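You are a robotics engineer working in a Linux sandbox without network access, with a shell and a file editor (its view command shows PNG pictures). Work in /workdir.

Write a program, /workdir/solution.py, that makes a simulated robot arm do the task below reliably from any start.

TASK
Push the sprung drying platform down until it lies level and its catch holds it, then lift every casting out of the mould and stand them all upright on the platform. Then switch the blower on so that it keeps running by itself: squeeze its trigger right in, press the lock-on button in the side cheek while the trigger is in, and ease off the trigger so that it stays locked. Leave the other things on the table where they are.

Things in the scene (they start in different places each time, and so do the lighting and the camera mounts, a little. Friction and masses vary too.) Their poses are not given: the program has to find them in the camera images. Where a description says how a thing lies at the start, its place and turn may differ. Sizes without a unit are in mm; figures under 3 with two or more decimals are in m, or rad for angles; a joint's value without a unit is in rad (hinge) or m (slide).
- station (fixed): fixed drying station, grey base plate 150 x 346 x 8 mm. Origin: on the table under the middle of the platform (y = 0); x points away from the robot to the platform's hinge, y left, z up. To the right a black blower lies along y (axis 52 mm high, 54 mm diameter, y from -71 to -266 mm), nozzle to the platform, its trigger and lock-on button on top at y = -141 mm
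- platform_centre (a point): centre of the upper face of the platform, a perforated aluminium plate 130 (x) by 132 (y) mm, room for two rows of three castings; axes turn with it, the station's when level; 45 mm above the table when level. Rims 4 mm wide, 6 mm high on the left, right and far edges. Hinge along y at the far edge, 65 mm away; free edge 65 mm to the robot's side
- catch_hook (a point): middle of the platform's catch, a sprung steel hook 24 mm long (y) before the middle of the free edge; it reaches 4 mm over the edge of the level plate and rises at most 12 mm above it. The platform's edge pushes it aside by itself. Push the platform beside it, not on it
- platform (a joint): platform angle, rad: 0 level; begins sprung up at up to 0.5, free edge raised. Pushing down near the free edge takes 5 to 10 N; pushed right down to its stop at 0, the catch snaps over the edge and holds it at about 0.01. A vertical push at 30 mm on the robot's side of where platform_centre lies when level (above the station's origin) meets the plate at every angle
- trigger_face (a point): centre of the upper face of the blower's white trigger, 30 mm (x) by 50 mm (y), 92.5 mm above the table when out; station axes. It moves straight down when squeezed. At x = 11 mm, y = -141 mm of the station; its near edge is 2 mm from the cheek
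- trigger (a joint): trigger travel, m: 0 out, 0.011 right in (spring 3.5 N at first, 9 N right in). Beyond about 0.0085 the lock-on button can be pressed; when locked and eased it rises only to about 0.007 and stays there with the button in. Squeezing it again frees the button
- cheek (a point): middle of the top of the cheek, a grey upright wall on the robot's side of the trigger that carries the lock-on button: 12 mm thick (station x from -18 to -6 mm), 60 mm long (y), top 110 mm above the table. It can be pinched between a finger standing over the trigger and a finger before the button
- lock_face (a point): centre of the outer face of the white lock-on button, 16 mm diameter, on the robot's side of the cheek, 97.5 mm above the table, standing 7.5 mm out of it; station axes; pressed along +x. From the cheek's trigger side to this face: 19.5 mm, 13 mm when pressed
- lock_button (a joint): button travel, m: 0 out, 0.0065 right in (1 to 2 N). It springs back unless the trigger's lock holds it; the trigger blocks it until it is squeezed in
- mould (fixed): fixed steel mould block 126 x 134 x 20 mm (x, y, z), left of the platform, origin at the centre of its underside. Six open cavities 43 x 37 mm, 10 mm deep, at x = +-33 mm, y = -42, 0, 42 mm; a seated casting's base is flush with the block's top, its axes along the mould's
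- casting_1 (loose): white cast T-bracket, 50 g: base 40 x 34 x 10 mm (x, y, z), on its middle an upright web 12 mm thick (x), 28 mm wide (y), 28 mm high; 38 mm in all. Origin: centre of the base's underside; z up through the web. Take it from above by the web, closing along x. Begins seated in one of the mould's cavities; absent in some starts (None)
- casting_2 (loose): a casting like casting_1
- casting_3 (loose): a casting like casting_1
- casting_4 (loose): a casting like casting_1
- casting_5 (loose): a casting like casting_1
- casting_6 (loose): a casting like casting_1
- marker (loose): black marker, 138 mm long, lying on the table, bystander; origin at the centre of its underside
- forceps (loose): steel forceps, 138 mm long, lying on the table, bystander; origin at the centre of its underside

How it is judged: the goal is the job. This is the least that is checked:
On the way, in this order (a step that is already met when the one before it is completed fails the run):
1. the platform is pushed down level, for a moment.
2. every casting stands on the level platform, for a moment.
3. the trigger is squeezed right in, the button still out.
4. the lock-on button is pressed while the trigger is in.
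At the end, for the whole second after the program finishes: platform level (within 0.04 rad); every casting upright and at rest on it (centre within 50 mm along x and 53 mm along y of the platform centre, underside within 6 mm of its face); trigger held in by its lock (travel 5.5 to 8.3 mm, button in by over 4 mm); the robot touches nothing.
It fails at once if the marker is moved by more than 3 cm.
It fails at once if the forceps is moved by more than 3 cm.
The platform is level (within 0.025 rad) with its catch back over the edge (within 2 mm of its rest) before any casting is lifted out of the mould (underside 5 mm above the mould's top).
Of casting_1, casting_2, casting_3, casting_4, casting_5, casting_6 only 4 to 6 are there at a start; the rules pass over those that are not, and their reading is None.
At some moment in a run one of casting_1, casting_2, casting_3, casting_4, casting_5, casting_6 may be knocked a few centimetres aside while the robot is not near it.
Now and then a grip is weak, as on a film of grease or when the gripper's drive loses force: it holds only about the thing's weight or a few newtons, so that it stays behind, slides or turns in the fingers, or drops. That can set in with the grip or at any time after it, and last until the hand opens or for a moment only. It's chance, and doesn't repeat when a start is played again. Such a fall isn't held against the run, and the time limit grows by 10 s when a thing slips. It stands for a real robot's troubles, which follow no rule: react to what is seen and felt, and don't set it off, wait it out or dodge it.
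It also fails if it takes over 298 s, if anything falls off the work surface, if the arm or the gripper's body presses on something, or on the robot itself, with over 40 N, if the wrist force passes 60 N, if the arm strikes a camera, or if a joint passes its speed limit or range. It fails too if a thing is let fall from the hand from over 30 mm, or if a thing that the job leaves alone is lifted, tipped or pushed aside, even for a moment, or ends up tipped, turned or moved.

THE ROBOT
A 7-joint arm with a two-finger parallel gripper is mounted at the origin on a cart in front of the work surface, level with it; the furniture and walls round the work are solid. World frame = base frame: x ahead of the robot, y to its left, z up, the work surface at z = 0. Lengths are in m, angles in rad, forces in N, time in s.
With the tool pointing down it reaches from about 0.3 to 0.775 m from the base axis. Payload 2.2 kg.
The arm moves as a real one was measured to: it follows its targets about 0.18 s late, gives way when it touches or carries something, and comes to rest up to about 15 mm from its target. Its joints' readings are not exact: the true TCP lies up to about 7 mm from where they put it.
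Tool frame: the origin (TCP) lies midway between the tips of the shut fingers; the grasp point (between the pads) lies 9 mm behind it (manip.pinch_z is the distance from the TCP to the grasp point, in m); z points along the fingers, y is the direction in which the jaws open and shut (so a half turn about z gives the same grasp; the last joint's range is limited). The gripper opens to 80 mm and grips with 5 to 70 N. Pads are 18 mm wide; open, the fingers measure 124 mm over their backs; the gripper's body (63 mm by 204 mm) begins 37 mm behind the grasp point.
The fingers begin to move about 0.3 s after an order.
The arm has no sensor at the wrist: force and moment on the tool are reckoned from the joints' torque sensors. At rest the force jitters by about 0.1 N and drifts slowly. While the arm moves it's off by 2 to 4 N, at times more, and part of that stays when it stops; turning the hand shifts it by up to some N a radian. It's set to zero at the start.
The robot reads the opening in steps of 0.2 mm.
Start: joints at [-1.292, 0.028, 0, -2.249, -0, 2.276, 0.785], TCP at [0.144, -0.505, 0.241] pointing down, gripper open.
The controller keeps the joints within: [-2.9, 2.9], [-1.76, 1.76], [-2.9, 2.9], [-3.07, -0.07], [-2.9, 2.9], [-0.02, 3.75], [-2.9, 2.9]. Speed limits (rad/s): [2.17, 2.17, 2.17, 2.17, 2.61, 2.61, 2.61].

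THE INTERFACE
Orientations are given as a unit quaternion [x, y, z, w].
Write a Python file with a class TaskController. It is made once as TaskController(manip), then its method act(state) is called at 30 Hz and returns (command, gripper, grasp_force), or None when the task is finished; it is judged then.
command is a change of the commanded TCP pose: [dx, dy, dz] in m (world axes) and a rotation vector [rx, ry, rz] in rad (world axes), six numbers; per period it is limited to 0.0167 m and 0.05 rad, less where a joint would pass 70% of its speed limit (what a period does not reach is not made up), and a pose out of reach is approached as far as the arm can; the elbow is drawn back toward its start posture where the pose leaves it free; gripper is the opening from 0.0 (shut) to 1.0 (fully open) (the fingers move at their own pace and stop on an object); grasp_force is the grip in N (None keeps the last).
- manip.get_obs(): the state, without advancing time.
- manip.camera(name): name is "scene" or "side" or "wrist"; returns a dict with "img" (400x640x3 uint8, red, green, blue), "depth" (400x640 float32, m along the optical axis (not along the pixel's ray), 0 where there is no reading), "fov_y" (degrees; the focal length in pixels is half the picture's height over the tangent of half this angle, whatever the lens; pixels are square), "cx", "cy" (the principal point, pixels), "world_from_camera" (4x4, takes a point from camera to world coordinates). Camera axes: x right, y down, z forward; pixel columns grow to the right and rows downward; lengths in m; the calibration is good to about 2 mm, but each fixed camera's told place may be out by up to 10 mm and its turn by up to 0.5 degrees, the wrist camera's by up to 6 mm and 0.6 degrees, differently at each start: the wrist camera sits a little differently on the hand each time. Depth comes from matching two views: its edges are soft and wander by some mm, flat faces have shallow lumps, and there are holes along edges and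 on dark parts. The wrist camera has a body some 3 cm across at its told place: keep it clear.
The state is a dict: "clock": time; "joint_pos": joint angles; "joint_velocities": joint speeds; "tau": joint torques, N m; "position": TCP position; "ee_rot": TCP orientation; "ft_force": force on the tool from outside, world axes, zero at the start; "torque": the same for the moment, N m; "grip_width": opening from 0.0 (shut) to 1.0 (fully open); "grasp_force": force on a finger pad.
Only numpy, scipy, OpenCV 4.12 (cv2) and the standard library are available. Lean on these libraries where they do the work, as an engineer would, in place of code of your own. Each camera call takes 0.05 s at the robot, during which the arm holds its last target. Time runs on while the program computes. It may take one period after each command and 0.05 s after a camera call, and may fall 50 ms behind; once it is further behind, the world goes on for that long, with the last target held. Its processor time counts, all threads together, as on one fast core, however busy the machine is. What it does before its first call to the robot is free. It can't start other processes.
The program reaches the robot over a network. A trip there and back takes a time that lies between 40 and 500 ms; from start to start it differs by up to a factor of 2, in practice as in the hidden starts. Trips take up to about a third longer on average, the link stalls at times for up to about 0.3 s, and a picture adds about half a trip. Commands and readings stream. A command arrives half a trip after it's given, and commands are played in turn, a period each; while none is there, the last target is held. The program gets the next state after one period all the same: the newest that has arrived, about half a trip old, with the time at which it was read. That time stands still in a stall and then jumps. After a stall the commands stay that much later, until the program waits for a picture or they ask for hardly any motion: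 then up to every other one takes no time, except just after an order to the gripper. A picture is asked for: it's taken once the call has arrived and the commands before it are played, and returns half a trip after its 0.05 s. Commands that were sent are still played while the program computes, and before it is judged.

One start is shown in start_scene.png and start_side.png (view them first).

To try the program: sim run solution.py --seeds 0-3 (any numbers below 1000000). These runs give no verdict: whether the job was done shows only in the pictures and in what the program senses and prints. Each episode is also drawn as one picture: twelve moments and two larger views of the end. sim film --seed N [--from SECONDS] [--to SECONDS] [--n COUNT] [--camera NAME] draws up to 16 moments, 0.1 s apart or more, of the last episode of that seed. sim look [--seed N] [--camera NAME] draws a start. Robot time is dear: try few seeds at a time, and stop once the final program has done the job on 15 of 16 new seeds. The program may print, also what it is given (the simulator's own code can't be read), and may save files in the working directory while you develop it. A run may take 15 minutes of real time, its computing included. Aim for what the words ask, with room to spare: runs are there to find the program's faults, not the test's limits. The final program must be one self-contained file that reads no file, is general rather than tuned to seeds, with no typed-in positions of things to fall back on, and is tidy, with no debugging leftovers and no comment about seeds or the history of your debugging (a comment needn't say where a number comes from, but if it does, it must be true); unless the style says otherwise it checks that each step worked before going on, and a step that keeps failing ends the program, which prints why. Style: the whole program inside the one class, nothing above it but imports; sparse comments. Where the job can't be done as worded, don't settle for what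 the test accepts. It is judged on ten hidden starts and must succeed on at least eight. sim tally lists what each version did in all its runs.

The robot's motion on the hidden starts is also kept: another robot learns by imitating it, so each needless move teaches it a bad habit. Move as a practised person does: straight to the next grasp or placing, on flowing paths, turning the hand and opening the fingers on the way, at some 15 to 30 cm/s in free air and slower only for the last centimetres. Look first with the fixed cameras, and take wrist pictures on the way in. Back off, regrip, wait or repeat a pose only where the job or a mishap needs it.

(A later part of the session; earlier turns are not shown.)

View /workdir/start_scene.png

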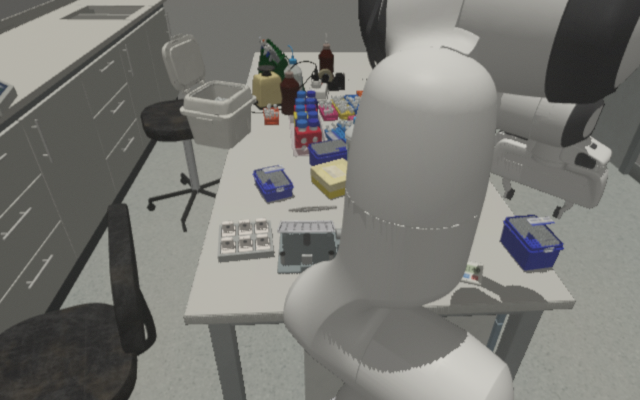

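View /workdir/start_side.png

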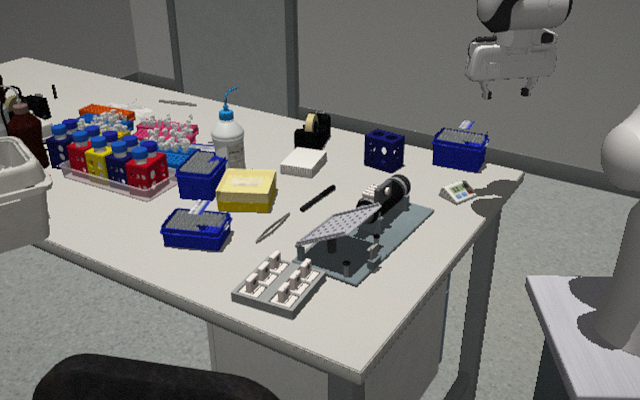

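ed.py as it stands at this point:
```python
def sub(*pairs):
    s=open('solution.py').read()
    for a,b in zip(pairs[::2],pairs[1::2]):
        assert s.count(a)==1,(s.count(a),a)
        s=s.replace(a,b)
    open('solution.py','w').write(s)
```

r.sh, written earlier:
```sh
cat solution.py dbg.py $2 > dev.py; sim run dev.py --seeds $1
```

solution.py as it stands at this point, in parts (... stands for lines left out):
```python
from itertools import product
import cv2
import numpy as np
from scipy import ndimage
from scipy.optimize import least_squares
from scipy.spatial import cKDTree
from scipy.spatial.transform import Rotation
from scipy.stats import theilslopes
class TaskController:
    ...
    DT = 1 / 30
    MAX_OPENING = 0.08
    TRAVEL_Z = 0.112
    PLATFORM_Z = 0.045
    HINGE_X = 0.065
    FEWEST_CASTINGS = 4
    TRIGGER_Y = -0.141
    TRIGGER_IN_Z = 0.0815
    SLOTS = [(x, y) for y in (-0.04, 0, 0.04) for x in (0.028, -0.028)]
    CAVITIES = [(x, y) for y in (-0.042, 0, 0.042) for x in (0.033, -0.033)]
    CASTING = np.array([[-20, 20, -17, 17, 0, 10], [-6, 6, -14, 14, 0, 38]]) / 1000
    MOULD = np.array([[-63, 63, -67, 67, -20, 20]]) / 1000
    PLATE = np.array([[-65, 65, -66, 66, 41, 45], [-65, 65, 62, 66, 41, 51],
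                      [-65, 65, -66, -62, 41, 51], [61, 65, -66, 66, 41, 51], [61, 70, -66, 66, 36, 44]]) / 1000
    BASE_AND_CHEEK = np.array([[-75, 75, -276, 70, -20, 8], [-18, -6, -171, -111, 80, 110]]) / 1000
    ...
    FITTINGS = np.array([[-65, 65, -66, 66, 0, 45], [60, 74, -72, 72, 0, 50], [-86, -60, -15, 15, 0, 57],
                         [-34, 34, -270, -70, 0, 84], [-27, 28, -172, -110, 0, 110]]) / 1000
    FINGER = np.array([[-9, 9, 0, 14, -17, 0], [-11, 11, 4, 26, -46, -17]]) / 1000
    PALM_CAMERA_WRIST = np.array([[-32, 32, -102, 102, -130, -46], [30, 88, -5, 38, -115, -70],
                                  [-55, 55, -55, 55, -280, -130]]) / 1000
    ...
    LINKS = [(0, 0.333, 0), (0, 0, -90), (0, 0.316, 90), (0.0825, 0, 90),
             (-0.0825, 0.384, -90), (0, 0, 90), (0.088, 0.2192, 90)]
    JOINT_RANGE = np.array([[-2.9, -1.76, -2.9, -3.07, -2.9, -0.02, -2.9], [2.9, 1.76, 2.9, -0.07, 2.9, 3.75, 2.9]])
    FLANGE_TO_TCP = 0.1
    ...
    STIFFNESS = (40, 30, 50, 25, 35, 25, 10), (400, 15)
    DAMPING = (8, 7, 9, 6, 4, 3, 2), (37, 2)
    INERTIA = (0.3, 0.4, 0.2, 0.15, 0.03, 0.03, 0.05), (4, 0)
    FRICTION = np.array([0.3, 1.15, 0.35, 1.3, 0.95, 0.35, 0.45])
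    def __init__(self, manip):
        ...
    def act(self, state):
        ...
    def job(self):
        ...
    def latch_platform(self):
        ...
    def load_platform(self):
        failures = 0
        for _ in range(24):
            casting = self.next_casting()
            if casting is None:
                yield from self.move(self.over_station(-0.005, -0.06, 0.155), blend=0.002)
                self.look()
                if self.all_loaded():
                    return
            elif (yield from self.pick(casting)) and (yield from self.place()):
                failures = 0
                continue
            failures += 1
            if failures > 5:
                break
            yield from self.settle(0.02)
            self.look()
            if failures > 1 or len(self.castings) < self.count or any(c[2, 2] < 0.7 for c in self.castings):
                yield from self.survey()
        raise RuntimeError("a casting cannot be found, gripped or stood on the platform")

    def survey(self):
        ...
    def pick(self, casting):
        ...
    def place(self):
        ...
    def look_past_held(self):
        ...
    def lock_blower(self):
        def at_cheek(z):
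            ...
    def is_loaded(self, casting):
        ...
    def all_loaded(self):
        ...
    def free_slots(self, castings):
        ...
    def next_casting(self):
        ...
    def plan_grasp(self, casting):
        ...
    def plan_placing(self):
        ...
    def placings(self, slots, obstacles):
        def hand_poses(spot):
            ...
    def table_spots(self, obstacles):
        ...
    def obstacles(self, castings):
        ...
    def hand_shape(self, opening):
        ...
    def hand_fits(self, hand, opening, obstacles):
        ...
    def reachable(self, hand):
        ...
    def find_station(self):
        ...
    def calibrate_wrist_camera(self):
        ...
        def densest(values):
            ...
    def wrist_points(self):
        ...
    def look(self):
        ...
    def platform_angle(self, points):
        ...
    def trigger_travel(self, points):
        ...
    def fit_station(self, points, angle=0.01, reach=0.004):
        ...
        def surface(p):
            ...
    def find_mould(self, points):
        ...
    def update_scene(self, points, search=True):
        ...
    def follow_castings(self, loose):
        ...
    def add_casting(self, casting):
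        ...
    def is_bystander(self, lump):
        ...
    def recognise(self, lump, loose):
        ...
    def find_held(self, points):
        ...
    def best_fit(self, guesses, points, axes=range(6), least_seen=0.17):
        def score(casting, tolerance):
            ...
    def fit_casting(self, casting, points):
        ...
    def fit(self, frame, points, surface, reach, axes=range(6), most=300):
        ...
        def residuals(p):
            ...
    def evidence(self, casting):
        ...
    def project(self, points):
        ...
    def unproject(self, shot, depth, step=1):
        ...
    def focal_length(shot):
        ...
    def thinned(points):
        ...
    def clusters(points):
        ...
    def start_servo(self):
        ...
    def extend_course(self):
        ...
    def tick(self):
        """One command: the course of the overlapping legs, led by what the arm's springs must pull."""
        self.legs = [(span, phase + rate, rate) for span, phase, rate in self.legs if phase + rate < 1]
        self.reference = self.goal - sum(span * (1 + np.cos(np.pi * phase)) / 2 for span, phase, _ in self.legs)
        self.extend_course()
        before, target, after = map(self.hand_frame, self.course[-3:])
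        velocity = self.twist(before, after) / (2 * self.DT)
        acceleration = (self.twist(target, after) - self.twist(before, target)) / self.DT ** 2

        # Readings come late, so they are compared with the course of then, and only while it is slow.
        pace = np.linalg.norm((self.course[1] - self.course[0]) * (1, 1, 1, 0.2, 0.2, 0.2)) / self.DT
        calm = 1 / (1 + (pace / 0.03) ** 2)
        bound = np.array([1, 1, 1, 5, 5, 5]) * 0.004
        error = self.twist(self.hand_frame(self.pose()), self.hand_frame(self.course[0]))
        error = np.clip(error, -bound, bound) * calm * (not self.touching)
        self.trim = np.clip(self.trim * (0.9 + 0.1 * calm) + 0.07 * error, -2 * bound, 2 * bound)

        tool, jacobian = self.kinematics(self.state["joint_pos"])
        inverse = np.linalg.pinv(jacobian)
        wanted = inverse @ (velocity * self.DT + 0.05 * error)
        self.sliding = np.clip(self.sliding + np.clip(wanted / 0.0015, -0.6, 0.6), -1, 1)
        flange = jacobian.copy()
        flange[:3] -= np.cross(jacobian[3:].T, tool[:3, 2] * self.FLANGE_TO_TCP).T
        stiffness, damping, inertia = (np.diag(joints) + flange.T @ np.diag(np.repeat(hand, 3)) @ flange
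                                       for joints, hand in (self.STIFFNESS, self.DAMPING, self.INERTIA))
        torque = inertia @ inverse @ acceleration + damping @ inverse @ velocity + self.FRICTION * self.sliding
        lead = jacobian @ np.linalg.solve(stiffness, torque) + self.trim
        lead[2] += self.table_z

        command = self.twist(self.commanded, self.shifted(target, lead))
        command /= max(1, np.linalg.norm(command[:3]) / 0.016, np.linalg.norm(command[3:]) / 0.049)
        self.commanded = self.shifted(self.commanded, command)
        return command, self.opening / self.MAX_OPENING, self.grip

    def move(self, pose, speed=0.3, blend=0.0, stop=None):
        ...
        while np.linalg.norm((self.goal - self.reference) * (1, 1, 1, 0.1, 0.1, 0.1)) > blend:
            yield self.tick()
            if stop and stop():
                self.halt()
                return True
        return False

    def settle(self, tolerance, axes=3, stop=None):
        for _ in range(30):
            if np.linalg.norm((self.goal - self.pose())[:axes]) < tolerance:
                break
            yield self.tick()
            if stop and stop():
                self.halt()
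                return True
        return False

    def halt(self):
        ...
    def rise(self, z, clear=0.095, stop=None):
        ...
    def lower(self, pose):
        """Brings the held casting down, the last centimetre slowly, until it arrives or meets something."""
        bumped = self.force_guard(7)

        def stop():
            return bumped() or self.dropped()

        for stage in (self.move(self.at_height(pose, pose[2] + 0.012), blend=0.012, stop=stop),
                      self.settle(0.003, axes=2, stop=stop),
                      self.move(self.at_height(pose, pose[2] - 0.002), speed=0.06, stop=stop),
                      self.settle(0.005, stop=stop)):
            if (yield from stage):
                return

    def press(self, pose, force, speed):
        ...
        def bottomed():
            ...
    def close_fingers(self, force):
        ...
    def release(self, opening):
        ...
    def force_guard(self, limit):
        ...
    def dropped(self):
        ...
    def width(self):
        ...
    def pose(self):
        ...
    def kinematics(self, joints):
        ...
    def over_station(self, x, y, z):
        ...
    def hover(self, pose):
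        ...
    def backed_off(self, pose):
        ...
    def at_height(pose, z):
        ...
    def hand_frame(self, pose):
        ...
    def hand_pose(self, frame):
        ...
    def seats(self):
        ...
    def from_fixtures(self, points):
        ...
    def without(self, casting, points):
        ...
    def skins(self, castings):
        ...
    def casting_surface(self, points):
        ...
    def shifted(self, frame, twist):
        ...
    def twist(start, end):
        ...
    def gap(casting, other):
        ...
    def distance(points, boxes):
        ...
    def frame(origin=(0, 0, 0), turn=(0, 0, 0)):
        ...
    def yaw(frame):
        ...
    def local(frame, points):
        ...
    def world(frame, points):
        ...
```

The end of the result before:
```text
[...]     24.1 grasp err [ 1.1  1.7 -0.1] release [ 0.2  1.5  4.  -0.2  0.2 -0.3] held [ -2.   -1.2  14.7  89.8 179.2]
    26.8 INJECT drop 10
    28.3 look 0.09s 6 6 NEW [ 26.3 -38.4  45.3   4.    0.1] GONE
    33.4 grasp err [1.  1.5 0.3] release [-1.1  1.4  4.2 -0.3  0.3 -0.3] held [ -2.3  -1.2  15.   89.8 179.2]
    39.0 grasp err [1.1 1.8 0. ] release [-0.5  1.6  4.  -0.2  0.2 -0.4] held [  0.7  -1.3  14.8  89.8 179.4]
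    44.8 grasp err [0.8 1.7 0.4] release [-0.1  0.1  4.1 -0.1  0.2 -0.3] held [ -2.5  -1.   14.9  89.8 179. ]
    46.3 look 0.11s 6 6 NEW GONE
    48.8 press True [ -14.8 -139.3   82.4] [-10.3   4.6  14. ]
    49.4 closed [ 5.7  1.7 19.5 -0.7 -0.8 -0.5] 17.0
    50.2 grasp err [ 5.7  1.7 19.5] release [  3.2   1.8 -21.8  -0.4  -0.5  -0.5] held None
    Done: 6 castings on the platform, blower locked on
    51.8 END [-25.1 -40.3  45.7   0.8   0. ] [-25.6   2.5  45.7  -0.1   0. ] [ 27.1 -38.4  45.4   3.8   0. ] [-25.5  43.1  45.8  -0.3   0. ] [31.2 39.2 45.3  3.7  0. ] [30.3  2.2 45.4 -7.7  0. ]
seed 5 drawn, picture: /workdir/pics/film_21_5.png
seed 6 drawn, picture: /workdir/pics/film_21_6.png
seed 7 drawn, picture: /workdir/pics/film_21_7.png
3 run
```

```bash
cd /workdir; export OMP_NUM_THREADS=1; python3 - <<'E'
from ed import sub
sub("(0.9 + 0.1 * calm)","(0.985 + 0.015 * calm)",
"if failures > 1 or","if failures > 2 or",
"T * 0.045\n","T * 0.055\n",
"def settle(self, tolerance, axes=3, stop=None)","def settle(self, tolerance, axes=(0, 1, 2), stop=None)",
"self.pose())[:axes])","self.pose()).take(axes))",
"axes=2, stop","axes=(0, 1), stop",
"self.settle(0.005, stop=stop)","self.settle(0.005, axes=(2,), stop=stop)")
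E
cat > trg.py <<'E'

Dbg = TaskController
class TaskController(Dbg):
    def press(s,pose,force,speed):
        r=yield from super().press(pose,force,speed)
        if pose[2]>.07:
            try: s.wrist_points()
            except RuntimeError: pass
            P=s.world(s.camera,s.unproject(s.shot,s.depth)[s.depth>0]); x,y,z=s.local(s.station,P).T
            s.p('travel %.1f'%(92.5-1e3*np.median(z[(abs(x-.011)<.01)&(abs(y+.122)<.003)&(z<.095)])))
        return r
    def trigger_travel(s,P):
        r=super().trigger_travel(P); s.p('locked at %.1f'%(r*1e3)); return r
E
sh r.sh 8-13 trg.py | cut -c1-260
```

```text
seed 8: ran (46.38 s, 0.45 s of it while the program computed)
  peaks (forces smoothed over 0.04 s; joint_speed as a share of its limit): {'wrist_N': 25.95, 'joint_speed': 0.36}
  printed:
    id 518102
    5.3 press True [-30.6  37.6  44.8] [-0.4 10.2 19.4]
    10.4 grasp err [ 1.4  1.2 -0.3] release [ 1.4  0.7  4.3 -0.1  0.2 -0.1] held [ -2.1  -1.3  14.5  89.9 179.8]
    16.1 grasp err [1.1 0.9 0.9] release [-0.2  2.   4.3 -0.   0.1 -0.3] held [  1.3  -0.9  16.   90.1 179.7]
    21.8 grasp err [1.3 0.9 0.5] release [ 0.7  1.8  4.3 -0.1  0.1 -0.3] held [  0.7  -1.2  15.5  89.9 179.8]
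    26.0 look 0.09s 3 5 NEW GONE [-27.9 -40.3  45.    0.1   0. ]
    27.1 look 0.09s 4 5 NEW [-46.6   6.   45.7  -0.9   0.5] GONE
    28.6 grasp err [1.  0.8 0.6] release [-0.8 -0.3  4.3 -0.   0.1  0.3] held [  2.3  -1.   15.2  89.9 179.9]
    34.4 grasp err [1.1 1.2 0.4] release [-0.1  1.9  4.5 -0.1  0.1 -0.3] held [  0.3  -1.1  15.4  89.9 179.8]
    38.4 grasp err [1.9 1.4 0.6] release [ 1.2  0.3  4.7 -0.2  0.3 -0.1] held [ -0.6  -2.   16.   89.8 179.5]
    41.8 press True [ -15.1 -140.3   82. ] [ 0.6 13.8 15. ]
    41.8 travel 11.0
    43.4 grasp err [ 4.   0.7 18.3] release [  3.8   0.7 -18.5  -0.4  -0.6  -0.1] held None
    44.8 locked at 7.2
    Done: 5 castings on the platform, blower locked on
    44.8 END [ 32.4 -40.5  45.2  -1.2   0. ] [32.3  1.5 45.1 -4.6  0. ] [-26.8 -41.1  45.5  -1.2   0. ] [32.3 41.6 45.2  0.3  0. ] [-24.6   1.4  45.5  -0.8   0. ]
seed 9: ran (44.6 s, 0.65 s of it while the program computed)
  peaks (forces smoothed over 0.04 s; joint_speed as a share of its limit): {'wrist_N': 26.5, 'joint_speed': 0.3}
  printed:
    id 508746
    5.3 press True [-31.1  38.   44.9] [-18.8   8.   19.9]
    11.0 grasp err [ 1.6  1.4 -1. ] release [ 1.7 -0.6  4.8  0.1  0.2 -0.1] held [  0.4  -1.8  14.   89.9 179.7]
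    16.9 grasp err [1.1 0.3 0.1] release [ 0.2  1.   4.5 -0.2  0.2 -0.3] held [ -1.2  -1.1  14.7  90.1 179.9]
    22.9 grasp err [ 1.7  1.1 -0.7] release [ 1.   0.7  4.3 -0.1  0.1 -0.4] held [  1.7  -1.8  14.3  90.  179.6]
    29.4 grasp err [ 1.6  1.1 -0.1] release [ 2.3  0.3  4.9  0.1  0.3 -0.1] held [ -0.7  -1.7  14.7  90.  179.9]
    35.4 grasp err [ 1.1  0.7 -0. ] release [ 0.4  0.9  4.2 -0.2  0.2 -0.3] held [  0.1  -1.2  14.7  90.1 179.9]
    36.7 look 0.10s 4 5 NEW GONE [29.9 40.1 45.  -0.3  0. ]
    37.1 look 0.10s 5 5 NEW [30.7 40.8 45.2  1.8  0.8] GONE
    39.6 press True [ -14.9 -141.4   82.2] [-13.2   8.6  15.8]
    39.6 travel 10.9
    40.5 closed [ 6.7 -0.4 18.8 -0.7 -1.1 -0.2] 17.7
    41.3 grasp err [ 6.7 -0.4 18.8] release [  4.1  -0.2 -22.6  -0.5  -0.6  -0. ] held None
    42.8 look 0.12s 5 5 NEW [ -6.   42.7  45.5 174.9   0.7] GONE [31.1 41.1 45.2 -0.7  0. ]
    42.8 locked at 7.1
    Done: 5 castings on the platform, blower locked on
    42.8 END [-24.4 -41.1  45.8  -0.8   0. ] [ 30.7 -40.7  45.3  -0.3   0. ] [-24.4   0.2  45.6  -0.8   0. ] [30.6  0.3 45.2 -0.3  0. ] [ -6.   42.7  45.5 174.9   0.7]
seed 10: ran (41.61 s, 0.54 s of it while the program computed)
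  peaks (forces smoothed over 0.04 s; joint_speed as a share of its limit): {'wrist_N': 25.01, 'joint_speed': 0.37}
  printed:
    id 504997
    5.1 press True [-30.5  38.7  45.1] [-8.4  0.3 16.6]
    10.8 grasp err [ 1.5  1.8 -0.9] release [ 1.7  0.3  4.3  0.   0.1 -0.1] held [  0.3  -1.7  14.   89.9 179.8]
    16.3 grasp err [ 1.3  0.3 -0.1] release [-0.2  1.1  4.1 -0.1  0.2 -0.3] held [  1.3  -1.4  14.7  90.1 179.9]
    21.8 grasp err [1.2 1.1 0.2] release [-0.6  1.1  4.2 -0.2  0.2 -0.2] held [  0.8  -1.3  15.   89.9 179.9]
    26.3 look 0.09s 4 5 NEW [ 40.4 -31.3  45.1 177.7   1. ] GONE [ 28.5 -41.3  45.    0.    0. ]
    27.7 grasp err [ 0.9  1.4 -0.1] release [-1.1  0.3  4.4 -0.1  0.2 -0.2] held [  1.4  -1.1  14.8  89.8 179.8]
    33.3 grasp err [1.  1.2 0.4] release [-1.   0.8  4.5 -0.2  0.2 -0.2] held [  0.   -1.1  15.1  89.9 179.6]
    34.7 look 0.11s 5 5 NEW GONE
    36.9 press True [ -14.7 -140.    82.2] [-4.7  0.5 16.2]
    36.9 travel 10.9
    37.7 closed [ 6.5  1.1 17.3 -0.8 -1.1 -0.4] 17.9
    38.5 grasp err [ 6.5  1.1 17.3] release [  3.3   1.2 -22.   -0.5  -0.5  -0.1] held None
    40.0 locked at 7.1
    Done: 5 castings on the platform, blower locked on
    40.0 END [-24.  -40.7  45.7  -0.3   0. ] [ 39.2 -29.3  45.2 177.1   0. ] [-25.6   0.1  45.6  -0.6   0. ] [32.8 39.4 45.2  3.3  0. ] [32.7  1.8 45.2 -1.8  0. ]
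seed 11: ran (57.98 s, 0.6 s of it while the program computed)
  peaks (forces smoothed over 0.04 s; joint_speed as a share of its limit): {'wrist_N': 26.75, 'joint_speed': 0.48}
  printed:
    id 497399
    5.0 press True [-31.6  38.4  45. ] [-8.7  8.  19.9]
    10.7 grasp err [ 1.1  1.6 -0.9] release [ 1.2  0.2  4.1  0.   0.2 -0.1] held [  0.4  -0.9  14.2  89.9 179.9]
    14.8 look 0.03s 5 5 NEW [-65.8 158.5   9.8  -4.2   0. ] GONE
    19.4 grasp err [ 0.8  0.5 -0.8] release [ 0.4  0.7  4.2 -0.2  0.3 -0.3] held [  0.5  -0.7  14.1  90.  179.7]
    25.2 grasp err [1.  1.1 0.1] release [-0.7  2.   4.8 -0.   0.1 -0.3] held [ -2.1  -0.9  15.   89.9 179.9]
    29.9 look 0.10s 3 5 NEW GONE [-28.    0.6  45.   -0.1   0. ]
    30.9 look 0.15s 4 5 NEW [  -4.5   34.1   45.6 -178.     1. ] GONE
    33.3 grasp err [1.  1.  0.1] release [ 0.8 -0.5  3.8 -0.2  0.1 -0. ] held [  0.3  -1.   15.1  89.9 179.5]
    38.2 grasp err [1.7 1.6 0.4] release [-2.   0.2  4.3 -0.2  0.2 -0.1] held [ -0.3  -1.7  15.7 -90.1 179.5]
    44.0 grasp err [1.1 1.3 0.5] release [ 0.3  1.3  4.9 -0.1  0.1 -0.4] held [  0.7  -0.9  15.4  89.9 179.8]
    49.4 grasp err [1.3 0.9 0.8] release [-2.3  0.4  3.9 -0.3  0.4 -0. ] held [ -6.5  -1.2  16.8  89.7 169.3]
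    52.7 press True [ -15.5 -139.5   82.2] [-4.4  8.  14.3]
    52.7 travel 10.9
    53.5 closed [ 6.3  1.6 18.3 -0.9 -1.  -0.3] 17.5
    54.4 grasp err [ 6.3  1.6 18.3] release [  3.7   1.6 -31.6  -0.6  -0.6  -0.3] held None
    56.2 locked at 7.1
    Done: 5 castings on the platform, blower locked on
    56.2 END [-25.6 -40.5  45.6  -0.6   0. ] [ 28.9 -40.   45.3  -1.2   0. ] [-26.4  -0.7  45.7  -0.2   0. ] [32.9  1.1 45.3 -1.9  0. ] [29.  41.3 45.3  0.5  0. ]
seed 12: ran (43.33 s, 0.38 s of it while the program computed)
  peaks (forces smoothed over 0.04 s; joint_speed as a share of its limit): {'wrist_N': 23.13, 'joint_speed': 0.32}
  printed:
    id 512220
    5.5 press True [-31.6  39.2  45.5] [-8.7  3.9 17.4]
    10.6 grasp err [ 1.4  1.5 -0.7] release [ 0.6 -0.1  4.   0.   0.1 -0.3] held [ -0.1  -1.2  13.9  89.9 179.7]
    16.3 grasp err [ 1.2  1.  -0.5] release [ 0.1  1.8  4.6 -0.1  0.1 -0.3] held [ -1.9  -1.   14.2  90.  179.9]
    22.1 grasp err [ 0.7  1.3 -0.4] release [-0.3  1.9  4.5 -0.1  0.1 -0.3] held [  0.5  -0.6  14.4  90.  179.8]
    28.3 grasp err [1.3 0.8 0.2] release [ 0.9  1.9  4.2 -0.   0.1 -0.3] held [ -1.8  -1.2  14.7  89.9 179.9]
    34.1 grasp err [1.1 0.5 0.5] release [-1.6  0.3  4.2 -0.1  0.2 -0.3] held [ -2.1  -1.   14.8  90.  179.8]
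    37.9 press True [ -15.6 -140.2   82.4] [-7.1  4.5 14.7]
    37.9 travel 10.8
    39.0 closed [ 6.6  0.9 23.2 -0.8 -1.1 -0.4] 17.5
    40.0 grasp err [ 6.6  0.9 23.2] release [  4.2   0.9 -26.4  -0.4  -0.7  -0.4] held None
    41.6 locked at 7.0
    Done: 5 castings on the platform, blower locked on
    41.6 END [-25.5 -40.5  45.8   0.3   0. ] [ 31.9 -39.2  45.4  -1.    0. ] [-26.7   1.4  45.8   0.3   0. ] [32.6  2.3 45.4  0.4  0. ] [28.6 41.5 45.4 -0.5  0. ]
seed 13: ran (39.05 s, 0.39 s of it while the program computed)
  peaks (forces smoothed over 0.04 s; joint_speed as a share of its limit): {'wrist_N': 21.35, 'joint_speed': 0.3}
  printed:
    id 517798
    5.0 press True [-30.4  38.   44.7] [-0.7  2.3 18.4]
    10.1 grasp err [-0.1  1.3 -1.4] release [-0.6  0.8  4.4 -0.   0.2 -0.2] held [  1.4   0.2  13.5  89.8 179.2]
    16.2 grasp err [ 1.1  1.2 -0. ] release [ 0.2  1.5  4.6 -0.3  0.3 -0.2] held [  1.4  -0.9  14.9  89.9 179.5]
    22.3 grasp err [0.5 1.8 0. ] release [-1.4  1.8  4.2 -0.   0.1 -0.3] held [  0.7  -0.2  15.1  90.  179.5]
    26.7 look 0.03s 4 4 NEW [ -2.7 192.    9.7  -7.6   0. ] GONE
    31.1 grasp err [ 0.8  1.1 -0.7] release [-0.7  0.8  4.8 -0.1  0.2 -0.3] held [ -0.4  -0.6  14.3  90.  179.8]
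    34.6 press True [ -15.3 -139.3   81.9] [-1.6  2.3 13.9]
    34.6 travel 11.1
    35.3 closed [ 6.5  1.7 20.  -0.8 -0.9 -0.3] 17.0
    36.1 grasp err [ 6.5  1.7 20. ] release [  4.    1.8 -18.9  -0.5  -0.6  -0.4] held None
    37.5 locked at 7.3
    Done: 4 castings on the platform, blower locked on
    37.5 END [-27.  -40.2  45.6  -0.5   0. ] [ 31.1 -39.8  45.2  -2.    0. ] [-26.2   2.   45.6  -0.3   0. ] [28.6  0.8 45.2 -0.9  0. ]
seed 8 drawn, picture: /workdir/pics/film_27_8.png
seed 9 drawn, picture: /workdir/pics/film_27_9.png
seed 10 drawn, picture: /workdir/pics/film_27_10.png
seed 11 drawn, picture: /workdir/pics/film_27_11.png
seed 12 drawn, picture: /workdir/pics/film_27_12.png
seed 13 drawn, picture: /workdir/pics/film_27_13.png
6 run
```

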